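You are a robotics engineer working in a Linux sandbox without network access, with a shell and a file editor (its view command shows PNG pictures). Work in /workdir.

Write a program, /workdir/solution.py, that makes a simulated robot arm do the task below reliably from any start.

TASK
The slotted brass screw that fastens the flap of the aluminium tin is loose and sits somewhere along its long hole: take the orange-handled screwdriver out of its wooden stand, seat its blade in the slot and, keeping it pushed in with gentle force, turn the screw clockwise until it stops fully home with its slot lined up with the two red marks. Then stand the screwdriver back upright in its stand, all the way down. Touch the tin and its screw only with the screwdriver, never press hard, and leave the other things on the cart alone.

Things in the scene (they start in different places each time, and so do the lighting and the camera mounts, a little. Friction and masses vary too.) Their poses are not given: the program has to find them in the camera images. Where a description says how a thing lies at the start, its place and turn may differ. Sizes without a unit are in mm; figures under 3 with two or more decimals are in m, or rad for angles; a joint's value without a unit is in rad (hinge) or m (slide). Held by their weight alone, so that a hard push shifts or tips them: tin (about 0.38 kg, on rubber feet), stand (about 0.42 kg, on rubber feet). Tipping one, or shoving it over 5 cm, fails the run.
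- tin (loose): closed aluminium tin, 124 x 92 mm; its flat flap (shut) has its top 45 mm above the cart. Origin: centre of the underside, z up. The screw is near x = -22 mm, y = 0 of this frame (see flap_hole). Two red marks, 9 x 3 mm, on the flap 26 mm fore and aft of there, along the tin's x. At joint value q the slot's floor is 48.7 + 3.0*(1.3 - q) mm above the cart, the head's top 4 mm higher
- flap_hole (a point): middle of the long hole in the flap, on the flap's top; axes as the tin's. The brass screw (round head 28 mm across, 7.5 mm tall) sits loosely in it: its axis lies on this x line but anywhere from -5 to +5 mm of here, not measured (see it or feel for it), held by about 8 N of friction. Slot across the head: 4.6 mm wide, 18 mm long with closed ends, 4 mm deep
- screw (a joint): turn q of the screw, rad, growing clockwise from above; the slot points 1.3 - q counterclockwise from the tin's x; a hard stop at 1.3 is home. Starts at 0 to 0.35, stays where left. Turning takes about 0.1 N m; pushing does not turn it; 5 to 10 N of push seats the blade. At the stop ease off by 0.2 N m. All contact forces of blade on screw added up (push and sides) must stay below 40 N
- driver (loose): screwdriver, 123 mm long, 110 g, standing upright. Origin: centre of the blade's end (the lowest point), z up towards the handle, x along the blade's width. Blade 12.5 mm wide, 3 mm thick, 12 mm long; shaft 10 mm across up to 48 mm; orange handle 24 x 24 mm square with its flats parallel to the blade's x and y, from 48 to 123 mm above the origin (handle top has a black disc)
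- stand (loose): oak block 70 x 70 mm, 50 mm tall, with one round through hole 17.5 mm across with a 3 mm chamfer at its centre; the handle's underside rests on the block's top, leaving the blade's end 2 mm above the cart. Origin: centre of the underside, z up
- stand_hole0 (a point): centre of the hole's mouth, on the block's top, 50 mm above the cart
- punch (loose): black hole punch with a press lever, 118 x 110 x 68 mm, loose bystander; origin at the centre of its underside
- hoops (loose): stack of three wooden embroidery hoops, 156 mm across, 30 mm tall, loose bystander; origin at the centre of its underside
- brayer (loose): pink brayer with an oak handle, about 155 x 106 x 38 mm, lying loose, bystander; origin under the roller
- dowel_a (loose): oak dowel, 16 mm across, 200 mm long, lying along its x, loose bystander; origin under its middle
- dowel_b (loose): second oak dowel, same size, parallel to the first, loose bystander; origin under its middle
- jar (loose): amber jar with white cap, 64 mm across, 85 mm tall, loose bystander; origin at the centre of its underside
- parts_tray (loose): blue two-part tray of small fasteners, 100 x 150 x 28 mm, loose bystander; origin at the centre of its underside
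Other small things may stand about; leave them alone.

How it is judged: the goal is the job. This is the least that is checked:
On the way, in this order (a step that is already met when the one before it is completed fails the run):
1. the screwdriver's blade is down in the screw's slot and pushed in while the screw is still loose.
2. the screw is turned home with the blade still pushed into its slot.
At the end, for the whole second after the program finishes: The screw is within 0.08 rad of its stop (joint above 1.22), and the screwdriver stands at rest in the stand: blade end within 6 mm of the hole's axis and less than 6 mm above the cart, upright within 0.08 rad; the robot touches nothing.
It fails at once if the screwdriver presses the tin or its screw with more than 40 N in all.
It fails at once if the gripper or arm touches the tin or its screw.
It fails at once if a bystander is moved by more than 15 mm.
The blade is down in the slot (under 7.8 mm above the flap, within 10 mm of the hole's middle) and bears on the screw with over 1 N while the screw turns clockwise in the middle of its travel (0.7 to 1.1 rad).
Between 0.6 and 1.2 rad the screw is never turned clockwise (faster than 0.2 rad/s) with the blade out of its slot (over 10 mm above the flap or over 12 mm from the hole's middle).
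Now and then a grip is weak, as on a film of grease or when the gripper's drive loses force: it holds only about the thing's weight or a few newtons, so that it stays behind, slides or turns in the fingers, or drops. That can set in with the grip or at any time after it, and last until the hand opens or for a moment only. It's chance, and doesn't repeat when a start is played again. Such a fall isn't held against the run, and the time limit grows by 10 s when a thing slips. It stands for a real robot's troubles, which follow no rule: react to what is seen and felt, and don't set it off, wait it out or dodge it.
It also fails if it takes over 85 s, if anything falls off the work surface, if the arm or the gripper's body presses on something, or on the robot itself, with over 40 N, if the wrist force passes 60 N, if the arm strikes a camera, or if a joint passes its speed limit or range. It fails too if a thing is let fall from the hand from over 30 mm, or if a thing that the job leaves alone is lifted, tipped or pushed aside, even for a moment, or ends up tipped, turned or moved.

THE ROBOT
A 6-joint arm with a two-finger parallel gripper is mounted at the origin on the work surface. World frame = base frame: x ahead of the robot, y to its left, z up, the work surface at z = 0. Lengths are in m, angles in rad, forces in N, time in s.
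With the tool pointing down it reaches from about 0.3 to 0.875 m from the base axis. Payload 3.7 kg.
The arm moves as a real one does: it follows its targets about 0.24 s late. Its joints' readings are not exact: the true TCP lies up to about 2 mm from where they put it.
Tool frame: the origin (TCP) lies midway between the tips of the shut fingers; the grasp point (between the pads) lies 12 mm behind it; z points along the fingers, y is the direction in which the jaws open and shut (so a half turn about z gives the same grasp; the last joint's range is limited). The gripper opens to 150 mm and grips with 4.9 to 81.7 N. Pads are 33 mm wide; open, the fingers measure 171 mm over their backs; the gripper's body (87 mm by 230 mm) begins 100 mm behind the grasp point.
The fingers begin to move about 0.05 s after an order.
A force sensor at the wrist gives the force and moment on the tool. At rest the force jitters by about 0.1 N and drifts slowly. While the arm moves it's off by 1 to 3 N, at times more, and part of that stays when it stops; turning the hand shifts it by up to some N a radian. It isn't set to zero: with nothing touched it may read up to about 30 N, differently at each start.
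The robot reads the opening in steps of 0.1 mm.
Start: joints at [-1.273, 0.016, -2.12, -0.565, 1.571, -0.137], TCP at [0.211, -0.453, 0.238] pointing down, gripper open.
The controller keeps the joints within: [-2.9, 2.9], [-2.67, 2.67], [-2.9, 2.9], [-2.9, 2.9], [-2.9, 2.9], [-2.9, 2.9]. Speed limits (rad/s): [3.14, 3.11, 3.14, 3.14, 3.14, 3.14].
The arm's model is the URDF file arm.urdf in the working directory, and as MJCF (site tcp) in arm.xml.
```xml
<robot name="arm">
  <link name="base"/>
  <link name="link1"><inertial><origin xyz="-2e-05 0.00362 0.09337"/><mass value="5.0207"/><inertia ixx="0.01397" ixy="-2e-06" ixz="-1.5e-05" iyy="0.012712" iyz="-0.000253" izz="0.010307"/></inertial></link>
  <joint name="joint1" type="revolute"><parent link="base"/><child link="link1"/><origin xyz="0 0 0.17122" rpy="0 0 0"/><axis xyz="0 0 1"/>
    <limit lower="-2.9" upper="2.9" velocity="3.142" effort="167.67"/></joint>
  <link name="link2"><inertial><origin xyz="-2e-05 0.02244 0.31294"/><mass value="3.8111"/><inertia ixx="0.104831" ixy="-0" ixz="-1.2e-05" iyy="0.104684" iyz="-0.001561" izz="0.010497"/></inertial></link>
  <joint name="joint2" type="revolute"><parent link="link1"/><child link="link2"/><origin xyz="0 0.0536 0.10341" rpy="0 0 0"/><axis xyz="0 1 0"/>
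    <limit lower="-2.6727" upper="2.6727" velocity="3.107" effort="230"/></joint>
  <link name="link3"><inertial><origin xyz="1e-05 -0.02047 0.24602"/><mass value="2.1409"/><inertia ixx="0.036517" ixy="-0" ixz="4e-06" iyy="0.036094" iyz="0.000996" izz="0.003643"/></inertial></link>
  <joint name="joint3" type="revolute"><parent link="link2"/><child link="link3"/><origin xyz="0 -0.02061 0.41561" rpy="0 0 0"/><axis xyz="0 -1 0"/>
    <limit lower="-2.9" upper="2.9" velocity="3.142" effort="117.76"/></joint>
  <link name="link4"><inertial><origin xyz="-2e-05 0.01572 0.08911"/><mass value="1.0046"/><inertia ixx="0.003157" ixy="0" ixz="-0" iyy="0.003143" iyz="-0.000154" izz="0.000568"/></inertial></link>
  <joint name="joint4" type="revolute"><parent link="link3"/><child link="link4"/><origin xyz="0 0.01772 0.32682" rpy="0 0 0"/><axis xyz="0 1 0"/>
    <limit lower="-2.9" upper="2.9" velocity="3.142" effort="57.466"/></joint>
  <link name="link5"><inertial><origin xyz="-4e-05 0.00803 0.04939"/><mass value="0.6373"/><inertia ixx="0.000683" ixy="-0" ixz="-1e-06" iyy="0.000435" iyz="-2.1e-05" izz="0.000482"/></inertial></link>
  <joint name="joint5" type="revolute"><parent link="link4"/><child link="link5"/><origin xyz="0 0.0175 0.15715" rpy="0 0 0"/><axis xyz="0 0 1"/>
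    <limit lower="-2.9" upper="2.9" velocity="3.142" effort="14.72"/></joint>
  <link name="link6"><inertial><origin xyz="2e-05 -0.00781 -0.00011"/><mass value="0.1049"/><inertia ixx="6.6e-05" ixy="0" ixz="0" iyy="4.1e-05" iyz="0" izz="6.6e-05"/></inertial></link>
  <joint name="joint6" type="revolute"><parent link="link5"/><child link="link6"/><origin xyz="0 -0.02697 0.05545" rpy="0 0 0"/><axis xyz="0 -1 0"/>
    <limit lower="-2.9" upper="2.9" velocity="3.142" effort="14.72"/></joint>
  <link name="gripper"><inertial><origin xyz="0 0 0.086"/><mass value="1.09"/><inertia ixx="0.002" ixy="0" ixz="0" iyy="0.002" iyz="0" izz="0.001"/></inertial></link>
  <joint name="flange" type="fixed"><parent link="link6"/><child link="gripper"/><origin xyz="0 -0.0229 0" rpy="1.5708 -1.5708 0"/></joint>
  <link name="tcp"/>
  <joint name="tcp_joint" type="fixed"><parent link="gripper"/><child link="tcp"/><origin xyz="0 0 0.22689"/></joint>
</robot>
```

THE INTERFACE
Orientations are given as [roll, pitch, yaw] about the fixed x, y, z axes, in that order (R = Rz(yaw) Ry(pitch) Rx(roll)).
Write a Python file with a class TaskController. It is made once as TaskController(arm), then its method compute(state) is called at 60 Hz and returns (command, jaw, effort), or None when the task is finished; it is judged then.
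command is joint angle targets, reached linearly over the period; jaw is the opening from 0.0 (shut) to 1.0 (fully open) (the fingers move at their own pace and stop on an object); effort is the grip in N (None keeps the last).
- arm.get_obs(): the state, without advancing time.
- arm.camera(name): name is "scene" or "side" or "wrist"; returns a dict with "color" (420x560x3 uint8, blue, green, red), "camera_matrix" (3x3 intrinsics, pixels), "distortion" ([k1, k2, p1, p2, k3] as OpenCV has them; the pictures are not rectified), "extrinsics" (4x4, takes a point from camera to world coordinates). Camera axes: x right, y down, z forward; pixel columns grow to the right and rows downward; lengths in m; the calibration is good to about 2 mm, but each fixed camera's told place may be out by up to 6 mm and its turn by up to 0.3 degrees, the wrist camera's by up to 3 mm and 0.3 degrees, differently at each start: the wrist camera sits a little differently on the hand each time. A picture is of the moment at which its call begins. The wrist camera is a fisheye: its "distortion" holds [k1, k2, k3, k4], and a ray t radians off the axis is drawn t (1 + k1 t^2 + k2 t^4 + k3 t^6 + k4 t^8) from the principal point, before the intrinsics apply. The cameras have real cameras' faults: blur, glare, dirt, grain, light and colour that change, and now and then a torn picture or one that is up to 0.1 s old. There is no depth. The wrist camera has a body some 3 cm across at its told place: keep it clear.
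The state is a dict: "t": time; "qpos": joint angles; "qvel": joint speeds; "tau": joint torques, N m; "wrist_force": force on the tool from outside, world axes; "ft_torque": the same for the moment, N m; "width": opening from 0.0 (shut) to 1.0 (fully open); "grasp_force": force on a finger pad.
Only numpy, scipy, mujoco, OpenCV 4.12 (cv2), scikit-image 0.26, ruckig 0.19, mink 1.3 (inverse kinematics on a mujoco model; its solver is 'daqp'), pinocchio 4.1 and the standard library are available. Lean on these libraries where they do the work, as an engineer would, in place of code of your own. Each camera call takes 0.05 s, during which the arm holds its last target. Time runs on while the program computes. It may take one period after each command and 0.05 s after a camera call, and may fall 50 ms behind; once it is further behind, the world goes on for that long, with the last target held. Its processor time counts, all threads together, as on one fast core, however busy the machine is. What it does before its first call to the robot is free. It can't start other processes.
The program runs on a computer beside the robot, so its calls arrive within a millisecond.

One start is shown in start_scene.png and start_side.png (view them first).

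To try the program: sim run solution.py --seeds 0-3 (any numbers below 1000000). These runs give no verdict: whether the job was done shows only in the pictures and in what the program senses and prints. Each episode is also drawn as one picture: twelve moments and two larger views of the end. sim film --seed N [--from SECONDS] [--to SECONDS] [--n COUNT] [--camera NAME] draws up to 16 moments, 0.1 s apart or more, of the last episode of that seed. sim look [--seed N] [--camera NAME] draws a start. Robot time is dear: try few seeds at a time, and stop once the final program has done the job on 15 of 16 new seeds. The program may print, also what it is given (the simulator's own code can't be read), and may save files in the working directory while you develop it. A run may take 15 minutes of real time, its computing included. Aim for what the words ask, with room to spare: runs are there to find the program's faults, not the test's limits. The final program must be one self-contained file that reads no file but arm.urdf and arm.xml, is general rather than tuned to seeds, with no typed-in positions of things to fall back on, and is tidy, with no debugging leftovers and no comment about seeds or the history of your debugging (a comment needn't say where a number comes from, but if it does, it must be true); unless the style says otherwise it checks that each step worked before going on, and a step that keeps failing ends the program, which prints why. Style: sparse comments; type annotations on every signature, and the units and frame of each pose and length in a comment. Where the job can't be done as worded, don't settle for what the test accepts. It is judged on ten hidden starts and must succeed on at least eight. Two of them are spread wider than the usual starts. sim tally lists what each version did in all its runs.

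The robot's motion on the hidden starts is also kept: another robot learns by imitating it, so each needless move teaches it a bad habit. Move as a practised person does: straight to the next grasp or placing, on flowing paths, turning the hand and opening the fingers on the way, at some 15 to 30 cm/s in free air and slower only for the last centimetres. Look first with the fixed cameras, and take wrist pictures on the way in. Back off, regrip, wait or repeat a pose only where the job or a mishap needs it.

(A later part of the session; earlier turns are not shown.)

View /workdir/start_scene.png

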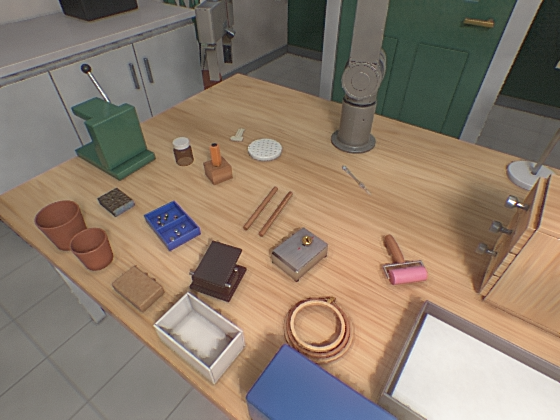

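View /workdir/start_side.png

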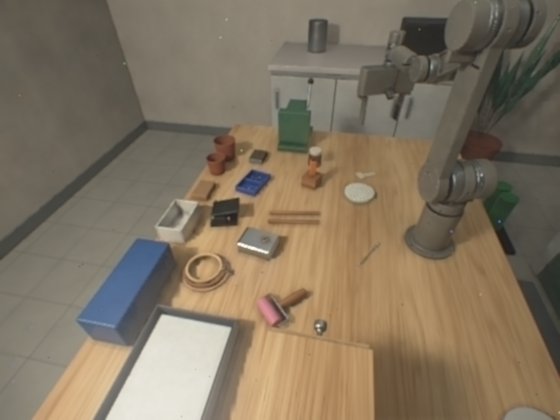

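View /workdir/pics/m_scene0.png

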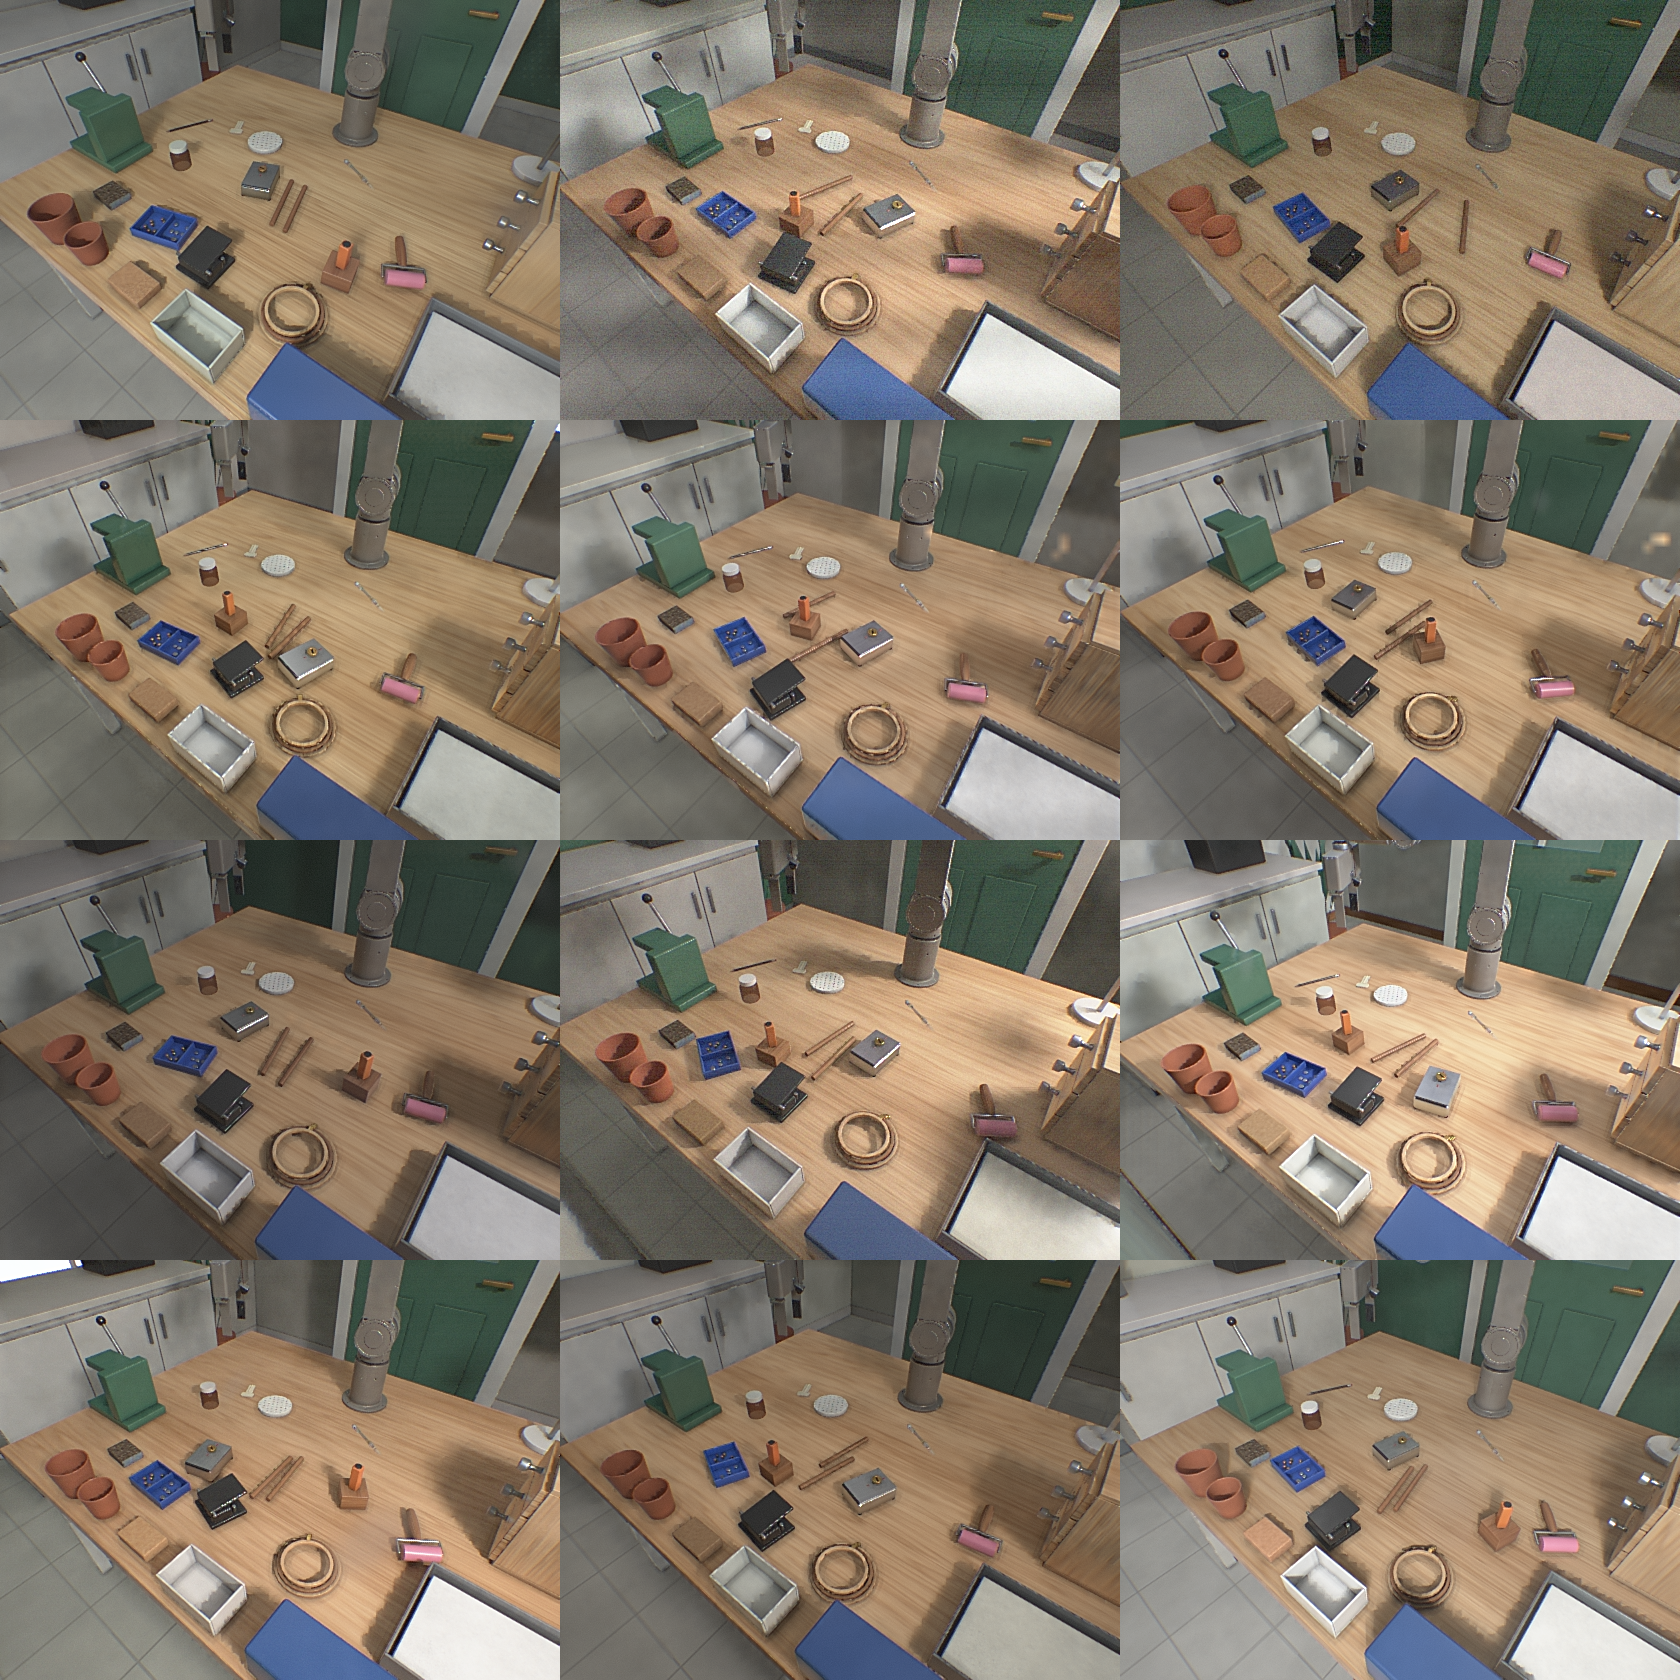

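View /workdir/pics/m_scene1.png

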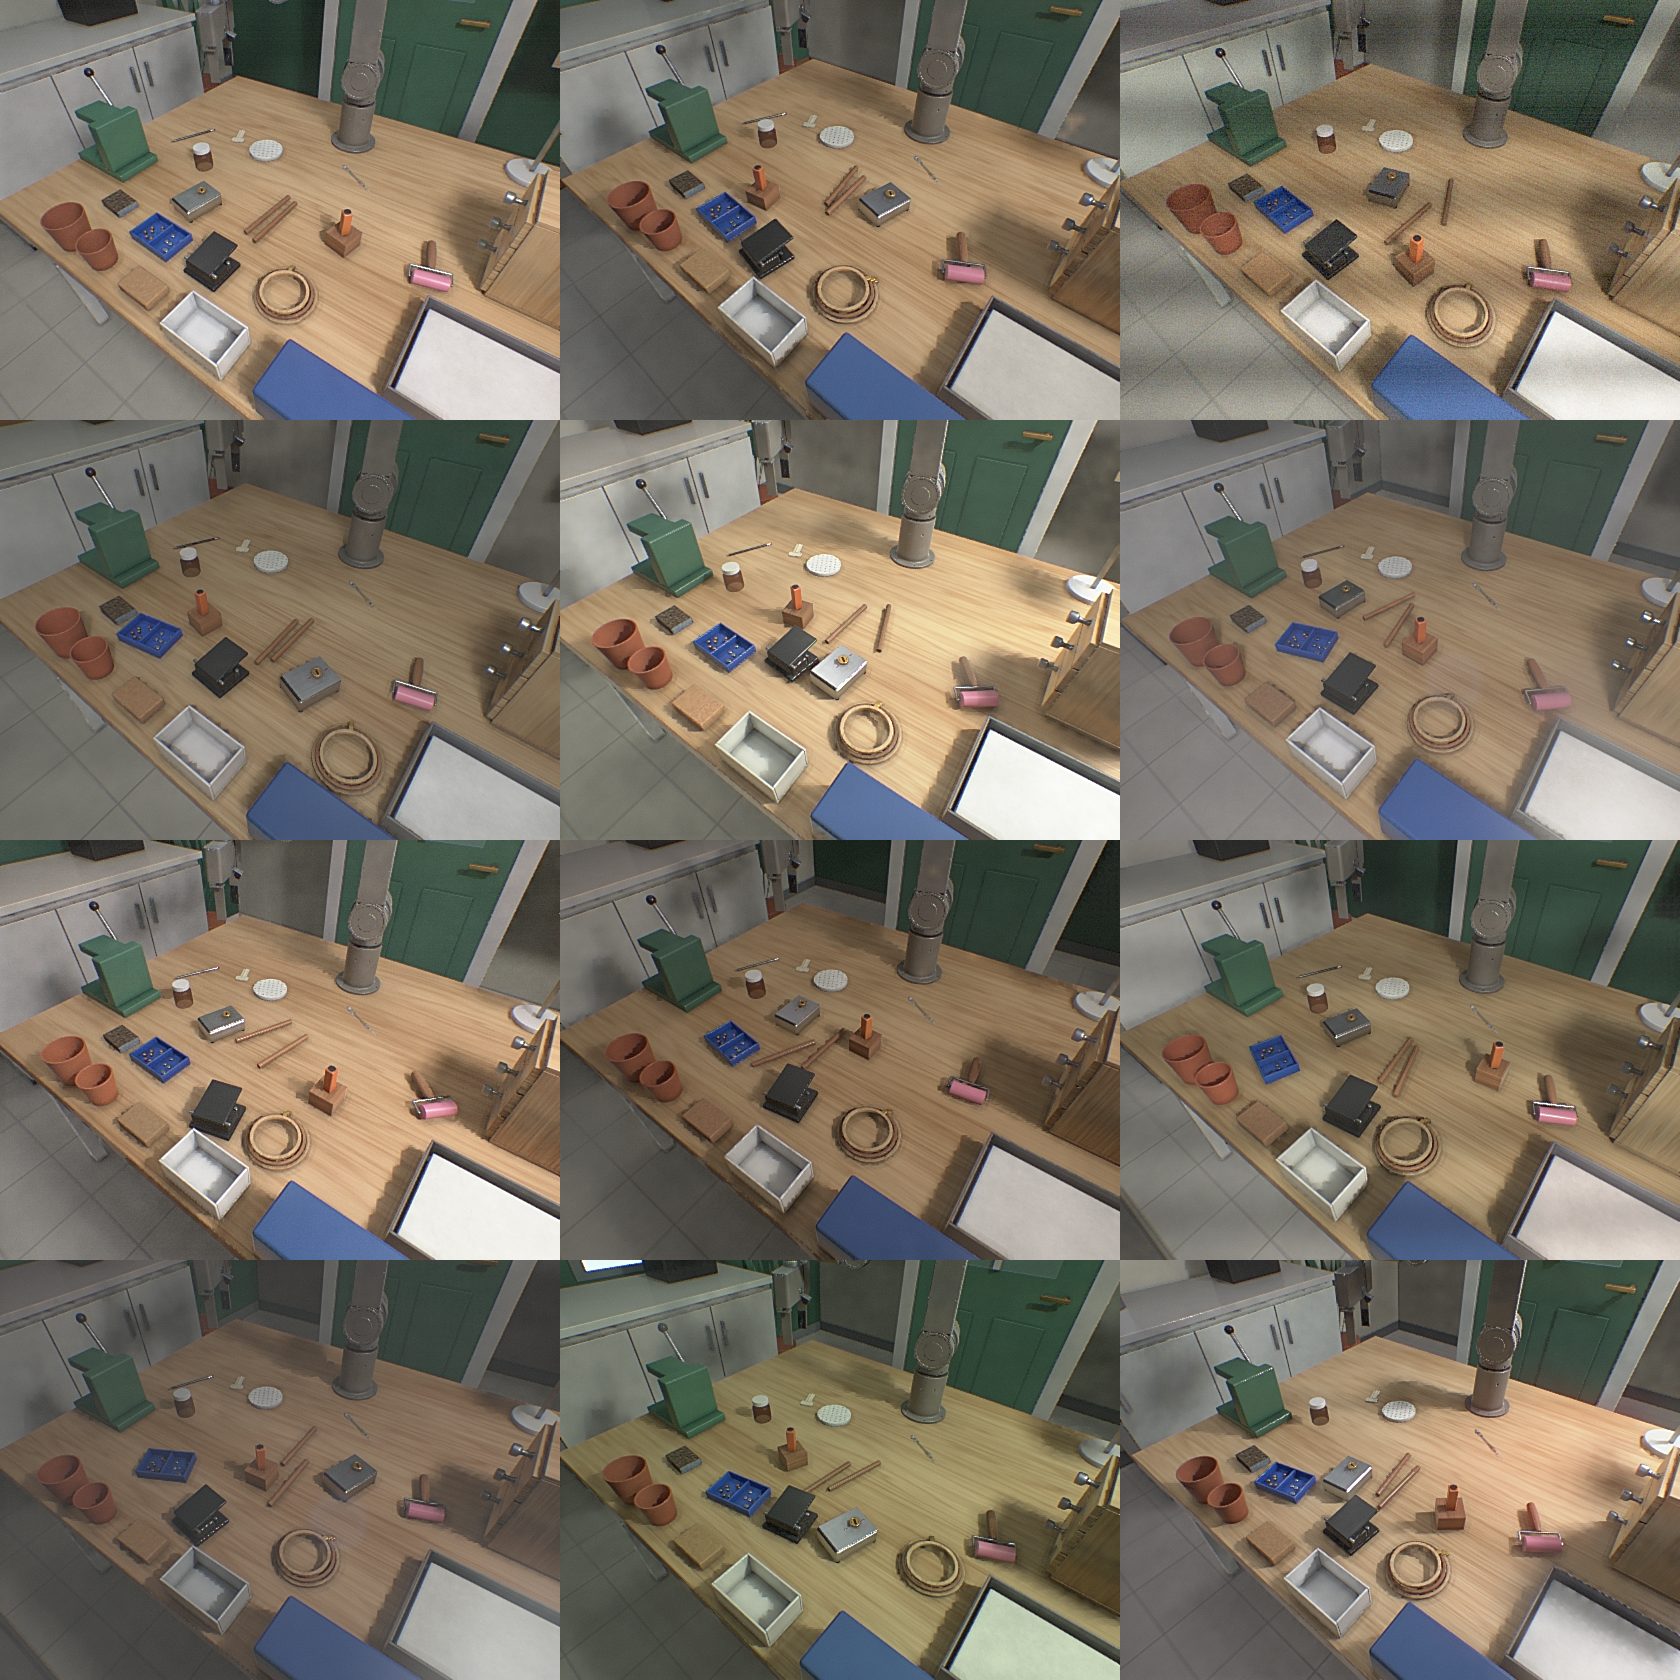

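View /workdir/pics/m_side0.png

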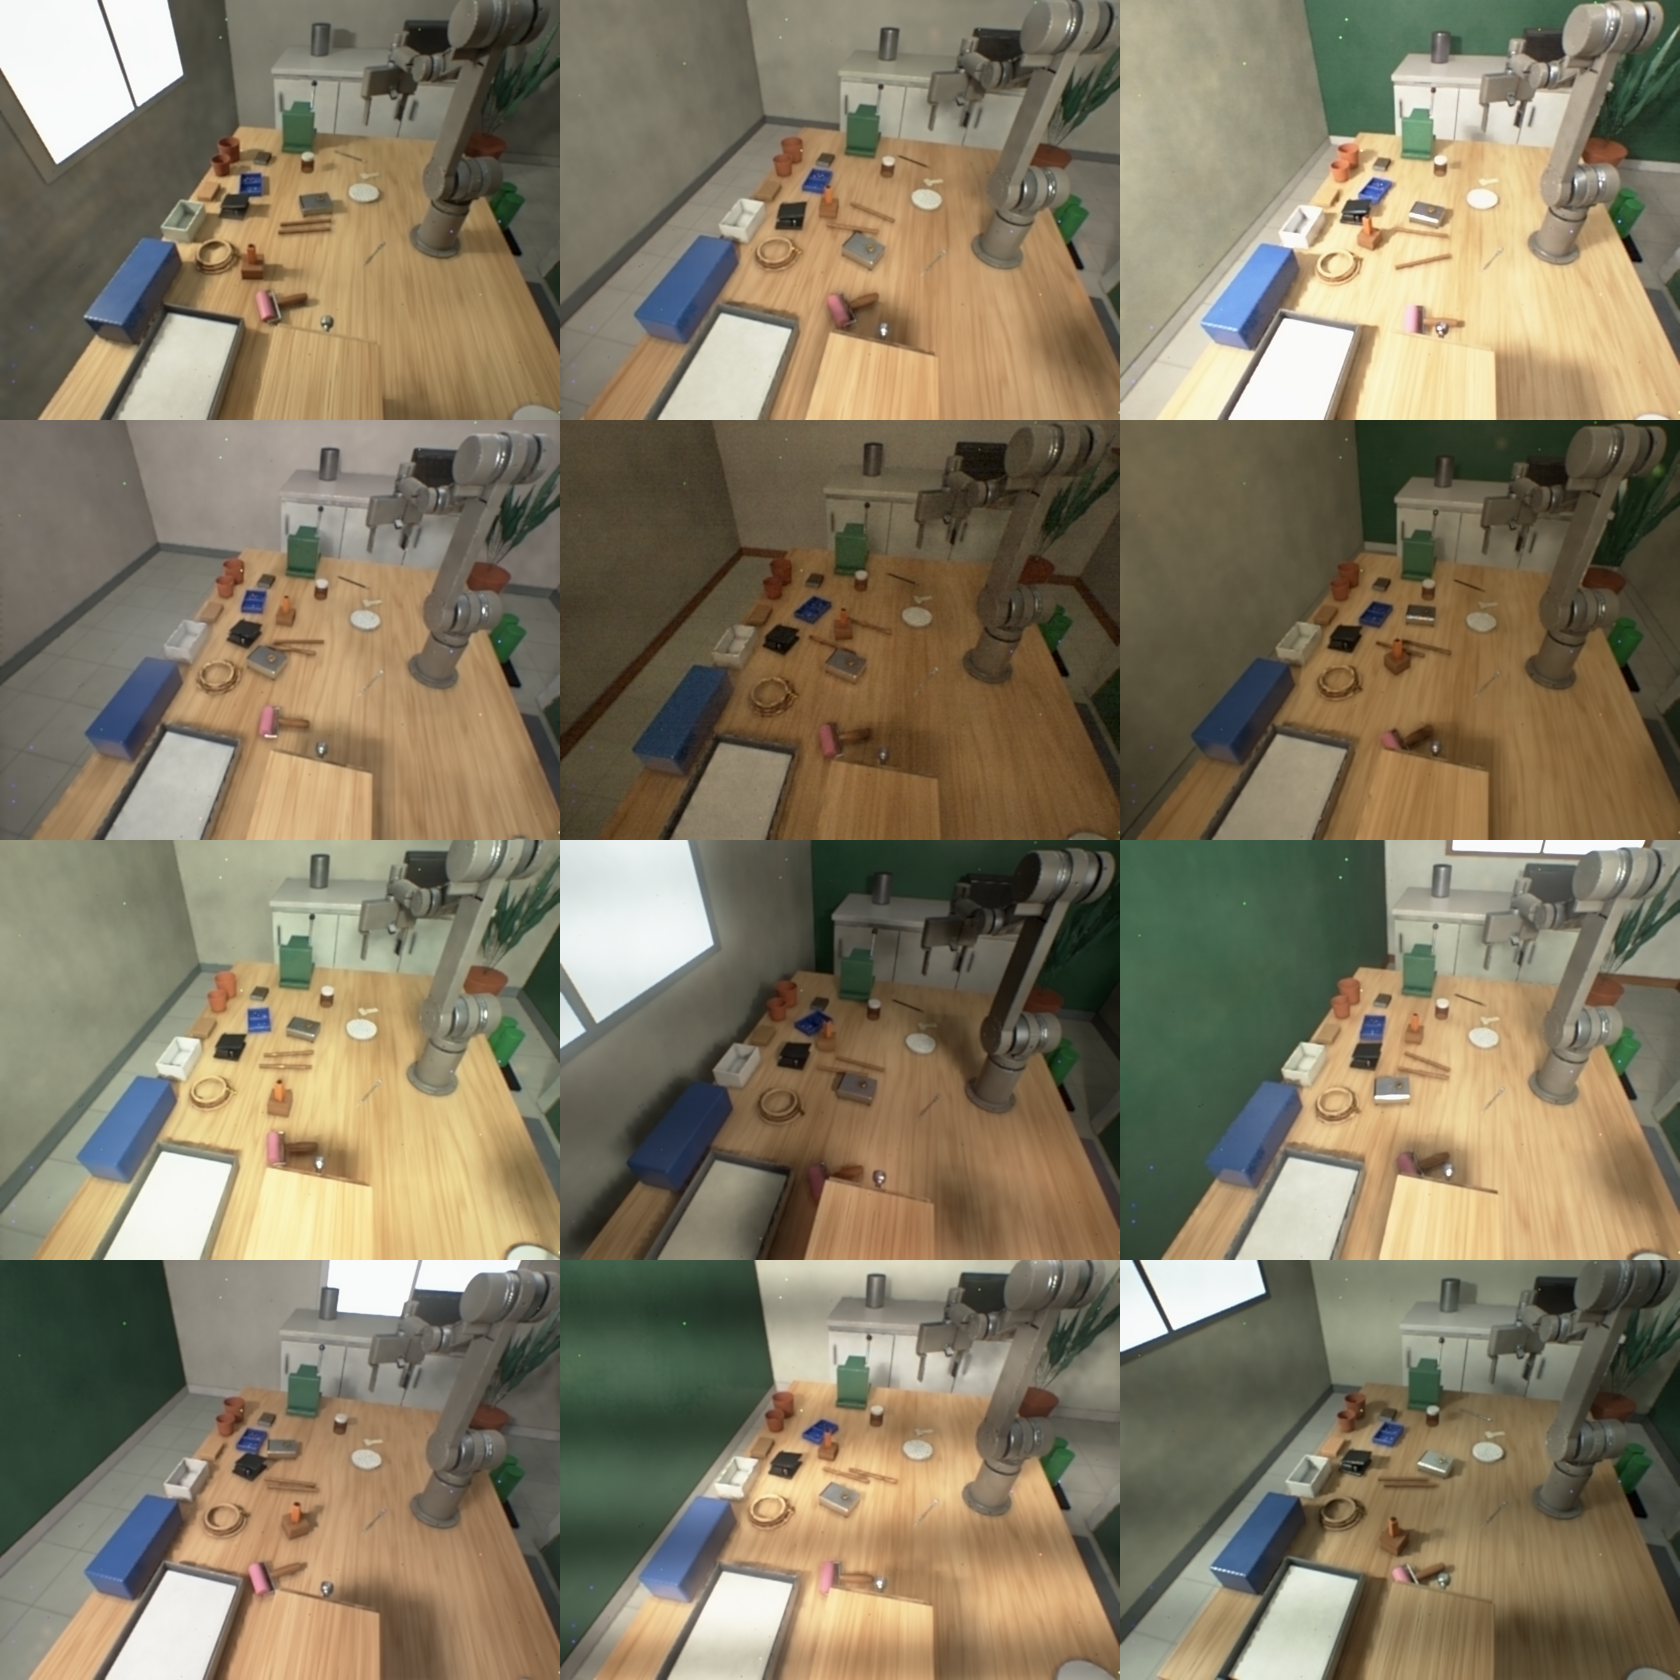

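```bash
cd /workdir; cat > dev/v.py <<'E'
import pickle,glob,cv2,numpy as np,time
def proj(cam,P,fish=False):
    E=cam['extrinsics'];p=(P-E[:3,3])@E[:3,:3];K=cam['camera_matrix'];k=cam['distortion']
    if len(k)==4:
        r=np.hypot(p[...,0],p[...,1])+1e-12;t=np.arctan2(r,p[...,2]);t2=t*t
        s=t*(1+t2*(k[0]+t2*(k[1]+t2*(k[2]+t2*k[3]))))/r
        x,y=p[...,0]*s,p[...,1]*s
    else:
        a,b=p[...,0]/p[...,2],p[...,1]/p[...,2];r=a*a+b*b
        s=1+r*(k[0]+r*(k[1]+r*k[4]))
        x=a*s+2*k[2]*a*b+k[3]*(r+2*a*a);y=b*s+k[2]*(r+2*b*b)+2*k[3]*a*b
    return np.stack([K[0,0]*x+K[0,2],K[1,1]*y+K[1,2]],-1).astype(np.float32)
def top(cam,img,c,half,step,z,interp=cv2.INTER_CUBIC):
    g=np.arange(-half,half+1e-9,step);X,Y=np.meshgrid(c[0]+g,c[1]-g)
    return cv2.remap(img,proj(cam,np.stack([X,Y,X*0+z],-1)),None,interp)
def tile(ims,n):
    ims=list(ims)
    while len(ims)%n: ims.append(ims[0]*0)
    return np.vstack([np.hstack(ims[i:i+n]) for i in range(0,len(ims),n)])
if __name__=='__main__':
  fs=sorted(glob.glob('data/start_*.pkl'));A=[];B=[];C=[]
  for f in fs:
    D=pickle.load(open(f,'rb'));S=0
    for n in ['scene','side']:
        cam=D[n][0];im=cv2.GaussianBlur(cam['color'].astype(np.float32),(0,0),.8)+5
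        o=(im[...,2]-im[...,1])/im.sum(2)*1+(im[...,2]-im[...,0])/im.sum(2)*.5
        m=np.mean([top(cam,o,(.5,0),.3,.004,z) for z in (.065,.08,.095,.11)],0)
        S=S+m-cv2.GaussianBlur(m,(0,0),6)
    i,j=np.unravel_index(S.argmax(),S.shape);p=np.array([.2+j*.004,.3-i*.004,.07]);print(p,S.max())
    for n,L in (('scene',A),('side',B)):
        u=proj(D[n][0],p);L.append(cv2.resize(cv2.getRectSubPix(D[n][0]['color'],(60,60),tuple(map(float,u))),None,fx=4,fy=4,interpolation=cv2.INTER_CUBIC))
    C.append(top(D['scene'][0],D['scene'][0]['color'],(.5,0),.32,.002,.045))
  cv2.imwrite('pics/a.png',tile(A,6));cv2.imwrite('pics/b.png',tile(B,6));cv2.imwrite('pics/c.png',tile(C,6))
E
python3 dev/v.py
```

View /workdir/pics/a.png

View /workdir/pics/c.png

```text
[0.612 0.248 0.07 ] 0.259562
[ 0.632 -0.056  0.07 ] 0.25271827
[0.652 0.104 0.07 ] 0.31423855
[ 0.6   -0.152  0.07 ] 0.20739159
[ 0.8   -0.132  0.07 ] 0.24898541
[0.552 0.116 0.07 ] 0.21271443
[0.508 0.224 0.07 ] 0.21969236
[ 0.644 -0.124  0.07 ] 0.2918432
[ 0.548 -0.176  0.07 ] 0.20430174
[0.484 0.208 0.07 ] 0.25021103
[ 0.636 -0.136  0.07 ] 0.2718205
[0.536 0.3   0.07 ] 0.33404738
[0.496 0.22  0.07 ] 0.3328146
[ 0.648 -0.2    0.07 ] 0.23023146
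[0.668 0.164 0.07 ] 0.26632398
[ 0.624 -0.18   0.07 ] 0.19364606
[ 0.528 -0.124  0.07 ] 0.26916865
[0.548 0.084 0.07 ] 0.29235333
[0.584 0.192 0.07 ] 0.30134305
[0.464 0.04  0.07 ] 0.26561806
[0.436 0.244 0.07 ] 0.25895047
[ 0.58  -0.012  0.07 ] 0.20594865
[ 0.54  -0.156  0.07 ] 0.26722383
[0.576 0.204 0.07 ] 0.30681798
```

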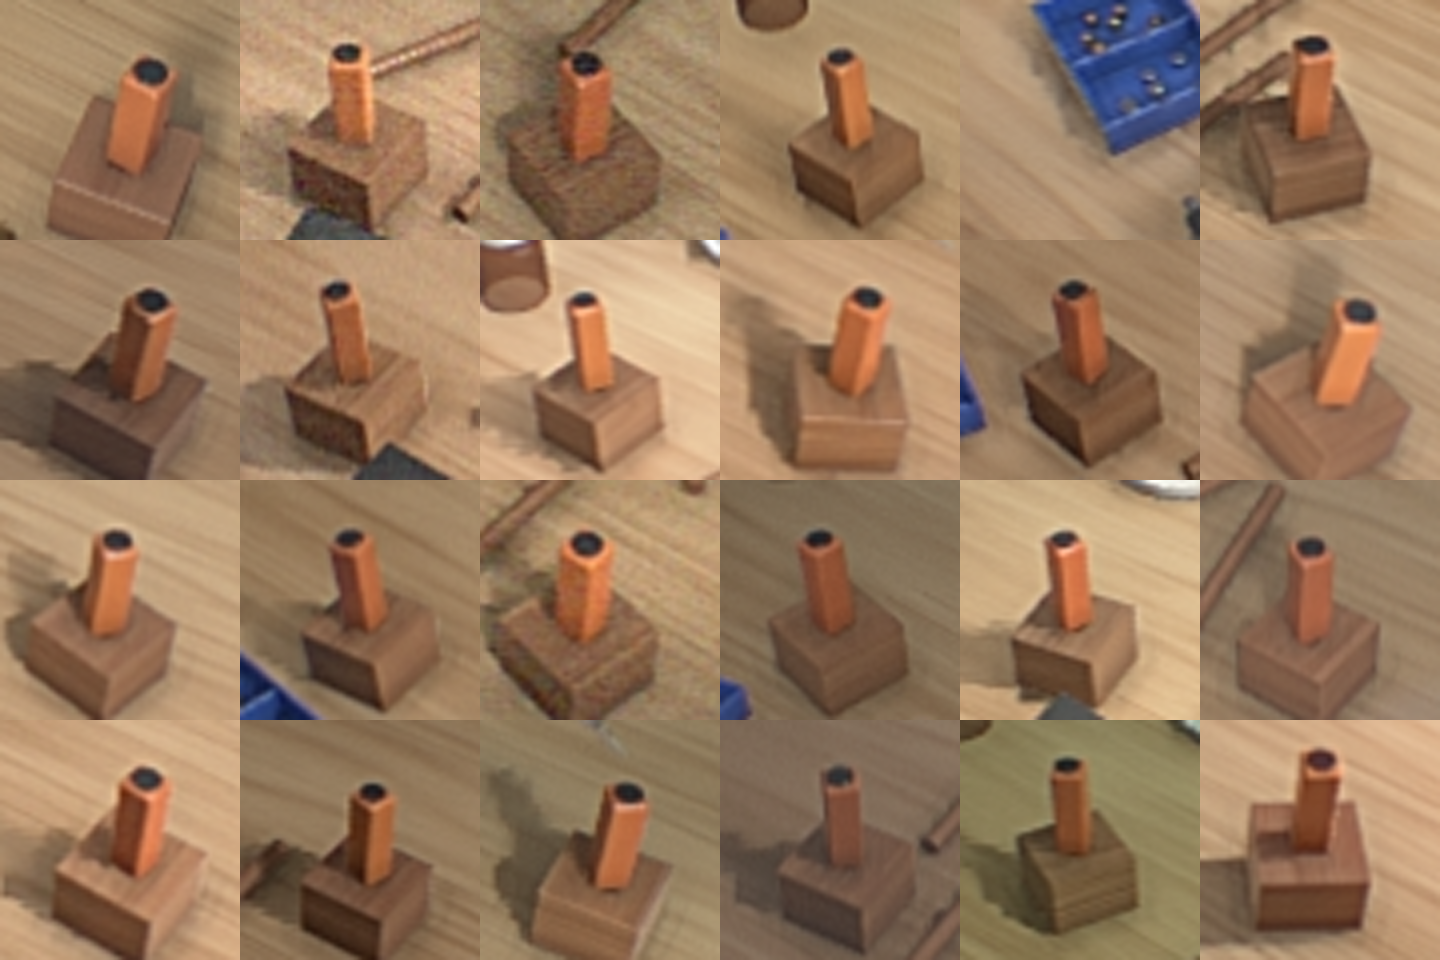

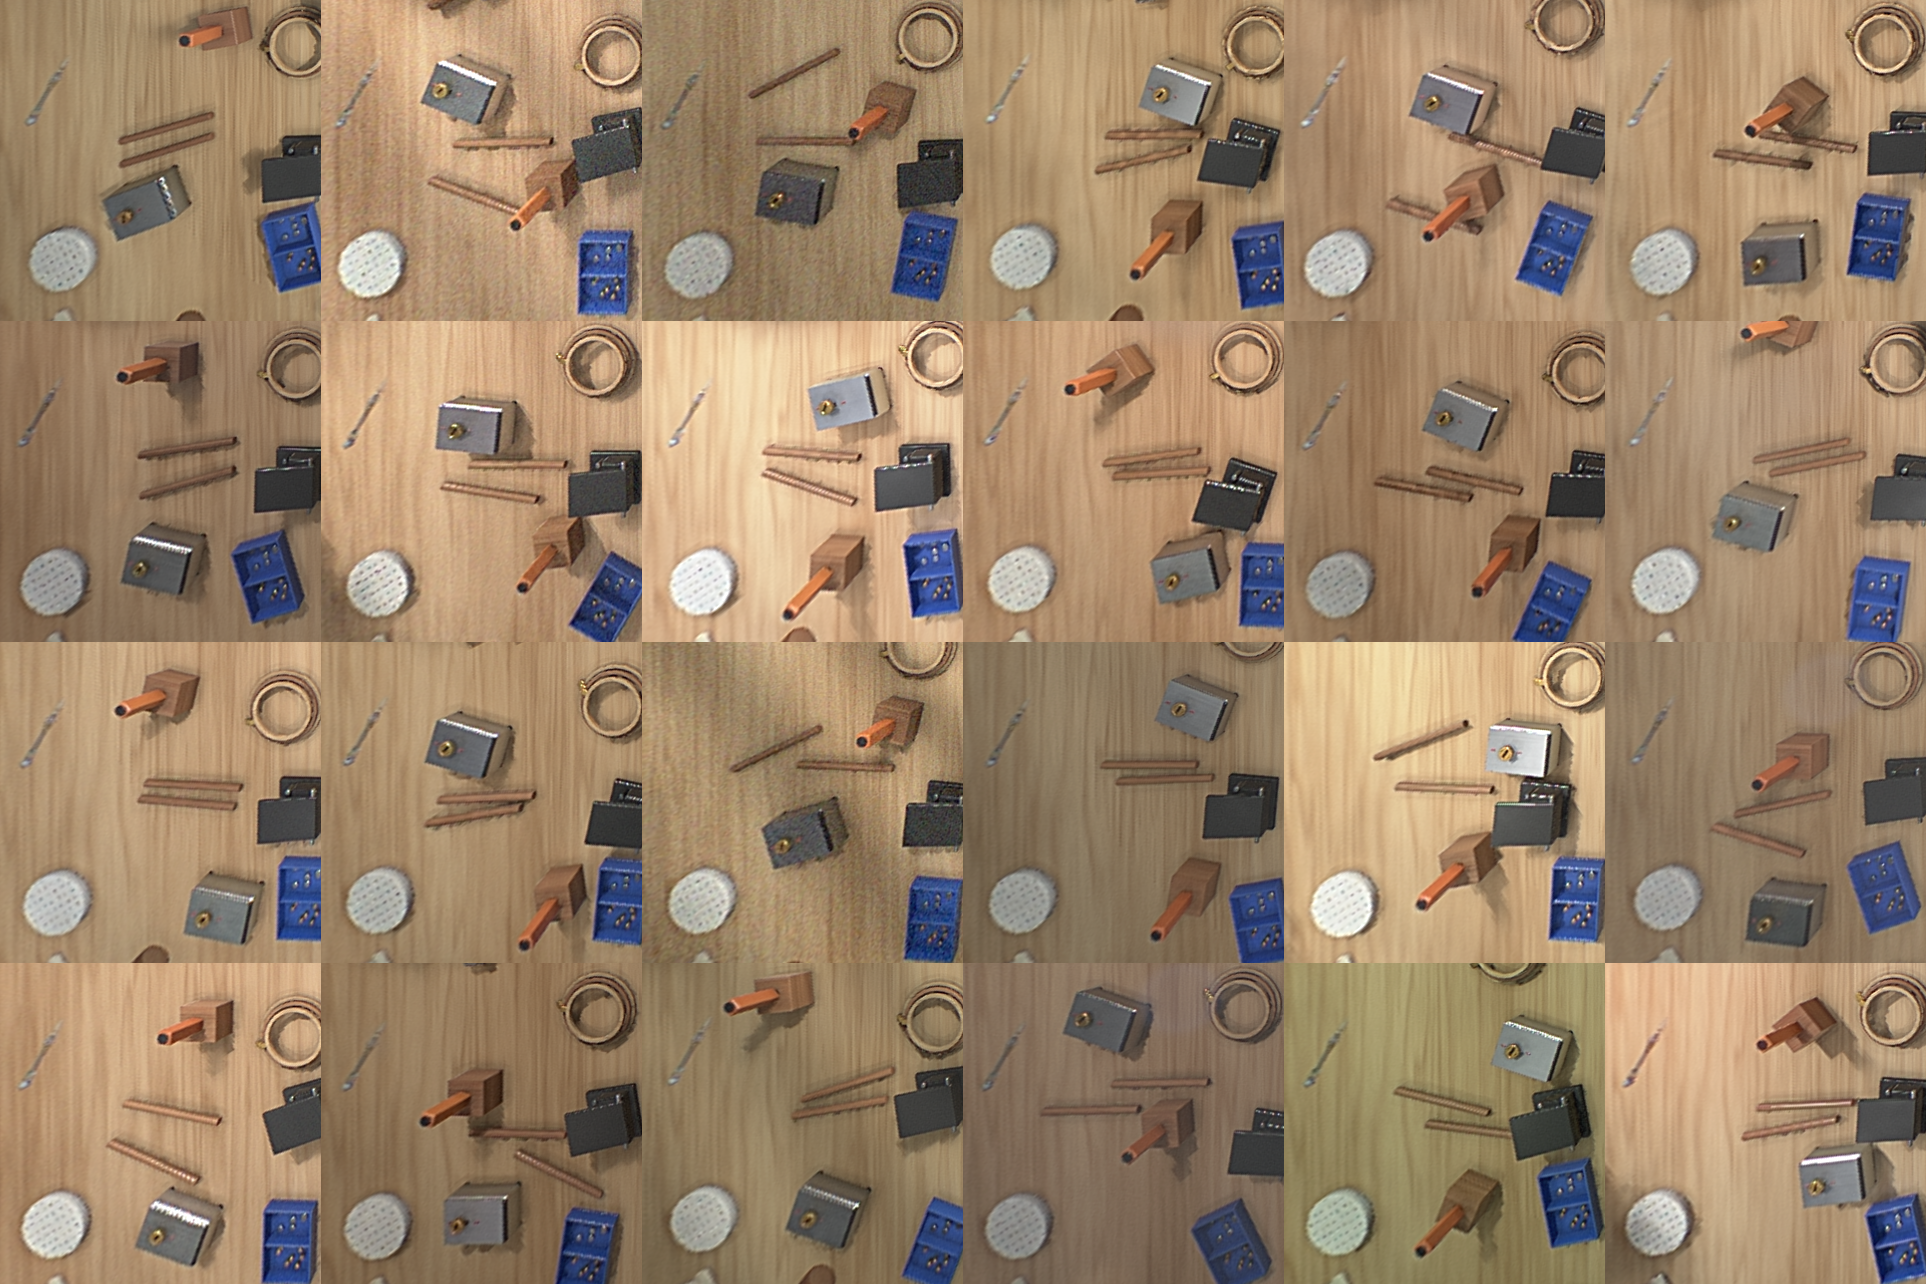

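```bash
cd /workdir; cat > dev/coarse.py <<'E'
import sys;sys.path.insert(0,'/workdir/dev')
from v import *
STEP=.004;C0=(.55,0);H=.44
def prep(cam):
    im=cv2.GaussianBlur(cam['color'].astype(np.float32),(0,0),.6)+4
    return im
def xy(i,j): return np.array([C0[0]-H+j*STEP,C0[1]+H-i*STEP])
def V(cam,f,z): return top(cam,f,C0,H,STEP,z,cv2.INTER_LINEAR)
def driver(cams):
    sc=[]
    for cam in cams:
        im=prep(cam);s=im.sum(2)
        o=(1.5*im[...,2]-im[...,1]-.5*im[...,0])/s
        o=o-cv2.morphologyEx(cv2.GaussianBlur(o,(0,0),.8),cv2.MORPH_OPEN,np.ones((1,21)))
        sc.append(np.mean([V(cam,o,z) for z in (.065,.08,.095,.11)],0))
    im=prep(cams[0]);r=np.log(im[...,2]);d=cv2.morphologyEx(r,cv2.MORPH_BLACKHAT,np.ones((9,9)))
    dark=V(cams[0],cv2.GaussianBlur(d,(0,0),1),.125)
    S=np.cbrt(np.clip(sc[0],0,None)*cv2.dilate(np.clip(sc[1],0,None),np.ones((5,5)))*dark)
    i,j=np.unravel_index(S.argmax(),S.shape);b=S.max();cv2.circle(S,(int(j),int(i)),15,0,-1)
    return xy(i,j),b,S.max()
def tin(cams):
    G=[];Y=None
    for cam in cams:
        im=prep(cam);s=im.sum(2);w=(im[...,2]-im[...,0])/s
        v=V(cam,w,.045);tab=np.median(v[60:160,30:130])
        G.append(np.clip((tab-v)/.12,0,1))
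        if Y is None:
            y=V(cam,((im[...,2]+im[...,1])/2-im[...,0])/s,.053);Y=cv2.GaussianBlur(y,(0,0),1.8)
    g=np.arange(-22,23)*STEP;X,Yy=np.meshgrid(g,-g);best=[]
    Gm=(G[0]*2+cv2.dilate(G[1],np.ones((3,3))))/3
    yaws=np.arange(-np.pi,np.pi,np.pi/24)
    for a in yaws:
        u=X*np.cos(a)+Yy*np.sin(a)-.022;v=-X*np.sin(a)+Yy*np.cos(a)
        d=np.maximum(abs(u)-.060,abs(v)-.045);ins=(d<0)&(np.hypot(X,Yy)>.02);out=(d>.004)&(d<.016)
        k=(ins/ins.sum()-.5*out/out.sum()).astype(np.float32)
        best.append(cv2.filter2D(Gm,-1,k))
    best=np.array(best);ring=(np.hypot(X,Yy)>.02)&(np.hypot(X,Yy)<.034)
    spot=Y-cv2.filter2D(y,-1,(ring/ring.sum()).astype(np.float32))
    S=np.clip(best.max(0)-.3,0,None)*np.clip(spot,0,None)
    i,j=np.unravel_index(S.argmax(),S.shape);b=S.max();cv2.circle(S,(int(j),int(i)),15,0,-1)
    return xy(i,j),yaws[best[:,i,j].argmax()],b,S.max()
if __name__=='__main__':
  np.set_printoptions(precision=3,suppress=True);C=[]
  for f in sorted(glob.glob('data/start_*.pkl')):
    D=pickle.load(open(f,'rb'));c=[D['scene'][0],D['side'][0]];t=time.time()
    a=driver(c);b=tin(c);print(a[0],np.array(a[1:]),b[0],np.array(b[1:]),round(time.time()-t,2))
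    C.append(top(c[0],c[0]['color'],b[0],.1,.001,.053))
  cv2.imwrite('pics/c.png',tile(C,6))
E
python3 dev/coarse.py
```

```text
[0.618 0.26 ] [0.332 0.267] [ 0.438 -0.108] [0.393 0.055 0.041] 0.26
[ 0.63 -0.06] [0.319 0.168] [0.43  0.144] [-0.393  0.064  0.036] 0.24
[0.662 0.1  ] [0.402 0.159] [ 0.454 -0.072] [-0.131  0.054  0.036] 0.23
[ 0.594 -0.152] [0.295 0.187] [0.582 0.136] [-0.262  0.077  0.05 ] 0.23
[ 0.546 -0.08 ] [0.367 0.148] [0.482 0.12 ] [-0.262  0.077  0.034] 0.23
[0.55  0.096] [0.314 0.161] [ 0.494 -0.204] [0.131 0.047 0.034] 0.24
[0.506 0.232] [0.326 0.134] [ 0.466 -0.168] [-0.131  0.041  0.035] 0.25
[ 0.642 -0.136] [0.329 0.169] [0.454 0.104] [-0.     0.063  0.042] 0.23
[ 0.55 -0.18] [0.298 0.166] [0.554 0.152] [0.262 0.077 0.041] 0.23
[0.478 0.216] [0.353 0.212] [ 0.602 -0.192] [0.262 0.071 0.042] 0.23
[ 0.63 -0.14] [0.317 0.158] [0.506 0.128] [-0.262  0.073  0.045] 0.23
[0.538 0.316] [0.347 0.166] [ 0.442 -0.08 ] [-0.262  0.05   0.039] 0.22
[0.502 0.216] [0.397 0.282] [ 0.59  -0.224] [-0.131  0.06   0.041] 0.22
[ 0.646 -0.204] [0.311 0.176] [0.438 0.112] [-0.262  0.073  0.035] 0.22
[0.674 0.156] [0.374 0.128] [ 0.47 -0.08] [0.262 0.06  0.051] 0.23
[ 0.626 -0.184] [0.234 0.194] [0.614 0.188] [-0.262  0.061  0.036] 0.23
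[ 0.53  -0.132] [0.352 0.159] [0.626 0.104] [-0.    0.07  0.04] 0.23
[0.558 0.084] [0.36  0.076] [ 0.506 -0.236] [-0.131  0.041  0.031] 0.23
[0.578 0.2  ] [0.388 0.152] [ 0.502 -0.216] [-0.262  0.047  0.044] 0.22
[0.47  0.048] [0.358 0.179] [ 0.462 -0.196] [-0.     0.058  0.038] 0.22
[0.442 0.26 ] [0.333 0.124] [ 0.518 -0.184] [-0.262  0.054  0.05 ] 0.22
[ 0.574 -0.012] [0.297 0.135] [0.43  0.212] [-0.393  0.045  0.024] 0.21
[ 0.53  -0.172] [0.366 0.176] [0.642 0.148] [-0.262  0.08   0.041] 0.22
[0.566 0.192] [0.324 0.186] [ 0.61 -0.12] [0.131 0.06  0.048] 0.22
```

```bash
cd /workdir; python3 - <<'E'
import re
v=open('dev/v.py').read().split("if __name__")[0]
c=open('dev/coarse.py').read().split("if __name__")[0].split("from v import *\n")[1]
c=c.replace("G.append(np.clip((tab-v)/.12,0,1))","G.append(np.clip((tab-v)/.12,0,1)*np.clip((v-tab+.45)/.12,0,1))")
open('dev/base.py','w').write(v+c)
E
cat > dev/ex1_tail.py <<'E'
import mujoco
from scipy.spatial.transform import Rotation as Rot
np.set_printoptions(precision=4,suppress=True,linewidth=150)
class TaskController:
    def __init__(s,arm):
        s.arm=arm;s.m=mujoco.MjModel.from_xml_path('arm.xml');s.d=mujoco.MjData(s.m)
        s.st=arm.get_obs();s.q=s.st['qpos'].copy();p,R=s.fk(s.q)
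        s.p0=np.r_[p,np.arctan2(R[1,0],R[0,0])];s.segs=[];s.goal=s.p0.copy();s.jaw=1.;s.eff=60
        s.log=[];s.pics=[];s.g=s.run()
    def fk(s,q):
        s.d.qpos[:]=q;mujoco.mj_kinematics(s.m,s.d);mujoco.mj_comPos(s.m,s.d)
        return s.d.site_xpos[0].copy(),s.d.site_xmat[0].reshape(3,3).copy()
    def ik(s,x):
        Rt=Rot.from_euler('xyz',[np.pi,0,x[3]]).as_matrix();q=s.q.copy();J=np.zeros((6,6))
        for _ in range(4):
            p,R=s.fk(q);mujoco.mj_jacSite(s.m,s.d,J[:3],J[3:],0)
            q+=np.linalg.solve(J,np.r_[x[:3]-p,Rot.from_matrix(Rt@R.T).as_rotvec()])
        return q
    def go(s,x,T):
        x=np.array(x,float);s.segs.append((s.st['t'],T,x-s.goal));s.goal=x
    def wait(s,T,tag=None):
        t=s.st['t'];k=0
        while s.st['t']<t+T:
            if tag and k%8==0:s.pic('wrist',tag)
            k+=1
            yield
    def pic(s,n,tag):
        o=s.arm.get_obs();c=s.arm.camera(n);c.update(name=n,tag=tag,t=o['t'],q=o['qpos']);s.pics.append(c);return c
    def run(s):
        c=[s.pic('scene','start'),s.pic('side','start')]
        d=driver(c)[0];b,a,_,_=tin(c);print(d,b,a);yield
        s.go([d[0]-.0,d[1],.16,0],2.5);s.jaw=.5;yield from s.wait(3.2,'in')
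        s.go([d[0]-.05,d[1],.14,0],.8);yield from s.wait(1.3,'in2')
        s.go([d[0],d[1],.14,0],.8);yield from s.wait(1.)
        s.go([d[0],d[1],.07,0],1.);yield from s.wait(1.5,'down')
        s.jaw=0;yield from s.wait(1.2);print(s.st);yield from s.wait(.3,'held')
        s.go([d[0],d[1],.17,0],1.);yield from s.wait(1.5,'up')
        s.pic('scene','up');s.pic('side','up')
        s.go([b[0],b[1],.18,a+1.1],2.);yield from s.wait(2.6,'carry')
        s.go([b[0]-.03*np.cos(a+1.1),b[1]-.03*np.sin(a+1.1),.145,a+1.1],.8);yield from s.wait(1.8,'near')
        s.go([b[0],b[1],.14,a+1.1],.6);yield from s.wait(1.2,'over')
        s.pic('scene','over');s.pic('side','over')
        s.go([b[0],b[1],.14,a-.2],2.5);yield from s.wait(3.5)
        s.go([b[0],b[1],.142,a-.2],.01);yield from s.wait(1.)
        s.go([b[0],b[1],.142,a-.18],.01);yield from s.wait(1.)
    def compute(s,st):
        s.st=st
        try: next(s.g)
        except StopIteration:
            pickle.dump((s.log,s.pics),open('/workdir/data/ex_%d.pkl'%time.time_ns(),'wb'));return None
        x=s.p0.copy()
        for t0,T,dx in s.segs:
            u=np.clip((st['t']-t0)/T,0,1);x+=dx*u**3*(10-15*u+6*u*u)
        s.q=s.ik(x);s.log.append(dict(st,cmd=s.q.copy(),x=x,p=s.fk(st['qpos'])[0]))
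        return s.q,s.jaw,s.eff
E
cat dev/base.py dev/ex1_tail.py > dev/ex1.py; sim run dev/ex1.py --seeds 0-2
```

```text
seed 0: ran (22.86 s, 0.23 s of it while the program computed)
  peaks (forces smoothed over 0.04 s; joint_speed as a share of its limit): {'wrist_N': 2.46, 'joint_speed': 0.3}
  printed:
    [ 0.63 -0.06] [0.43  0.144] -0.39269908169872725
    {'t': 8.625, 'qpos': array([-0.203 ,  0.5985, -1.9509, -0.9789,  1.5707, -0.2029]), 'qvel': array([ 0.0009,  0.0001, -0.0001, -0.0005,  0.0003,  0.0011]), 'tau': array([  2.5097, -25.4894,  10.8112,  -5.4056,  -0.0143,   0.1678]), 'wrist_force': array([-2.401 ,  3.9694, -8.0332]), 'ft_torque': array([0.0234, 0.1859, 0.0188]), 'grasp_force': 59.993734392448914, 'width': 0.20898}
seed 1: ran (22.99 s, 0.36 s of it while the program computed)
  peaks (forces smoothed over 0.04 s; joint_speed as a share of its limit): {'wrist_N': 3.68, 'joint_speed': 0.66}
  printed:
    [0.618 0.26 ] [ 0.438 -0.108] 0.39269908169872014
    {'t': 8.625, 'qpos': array([ 0.2963,  0.6548, -1.8233, -0.9074,  1.5707,  0.2963]), 'qvel': array([-0.0002, -0.0001,  0.0002,  0.0005, -0.0004, -0.0012]), 'tau': array([ -1.5341, -28.0693,  11.8141,  -5.5122,   0.0107,  -0.2144]), 'wrist_force': array([ 2.3828, -1.8789, -2.109 ]), 'ft_torque': array([ 0.1223,  0.004 , -0.0335]), 'grasp_force': 59.8951003421098, 'width': 0.15824000000000002}
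seed 2: ran (22.99 s, 0.33 s of it while the program computed)
  peaks (forces smoothed over 0.04 s; joint_speed as a share of its limit): {'wrist_N': 4.38, 'joint_speed': 0.3}
  printed:
    [ 0.594 -0.152] [0.582 0.136] -0.2617993877991527
    {'t': 8.65, 'qpos': array([-0.3618,  0.5706, -2.0161, -1.0155,  1.5711, -0.362 ]), 'qvel': array([-0.0003, -0.0002,  0.0009,  0.0008, -0.0014,  0.0006]), 'tau': array([  2.1522, -26.1338,  11.272 ,  -3.9506,   0.0195,   0.2031]), 'wrist_force': array([-0.1917, -0.9856, -9.5988]), 'ft_torque': array([ 0.1504, -0.0215,  0.0029]), 'grasp_force': 59.638226735405624, 'width': 0.15824000000000002}
seed 0 drawn, picture: /workdir/pics/film_27_0.png
seed 1 drawn, picture: /workdir/pics/film_27_1.png
seed 2 drawn, picture: /workdir/pics/film_27_2.png
3 run
```

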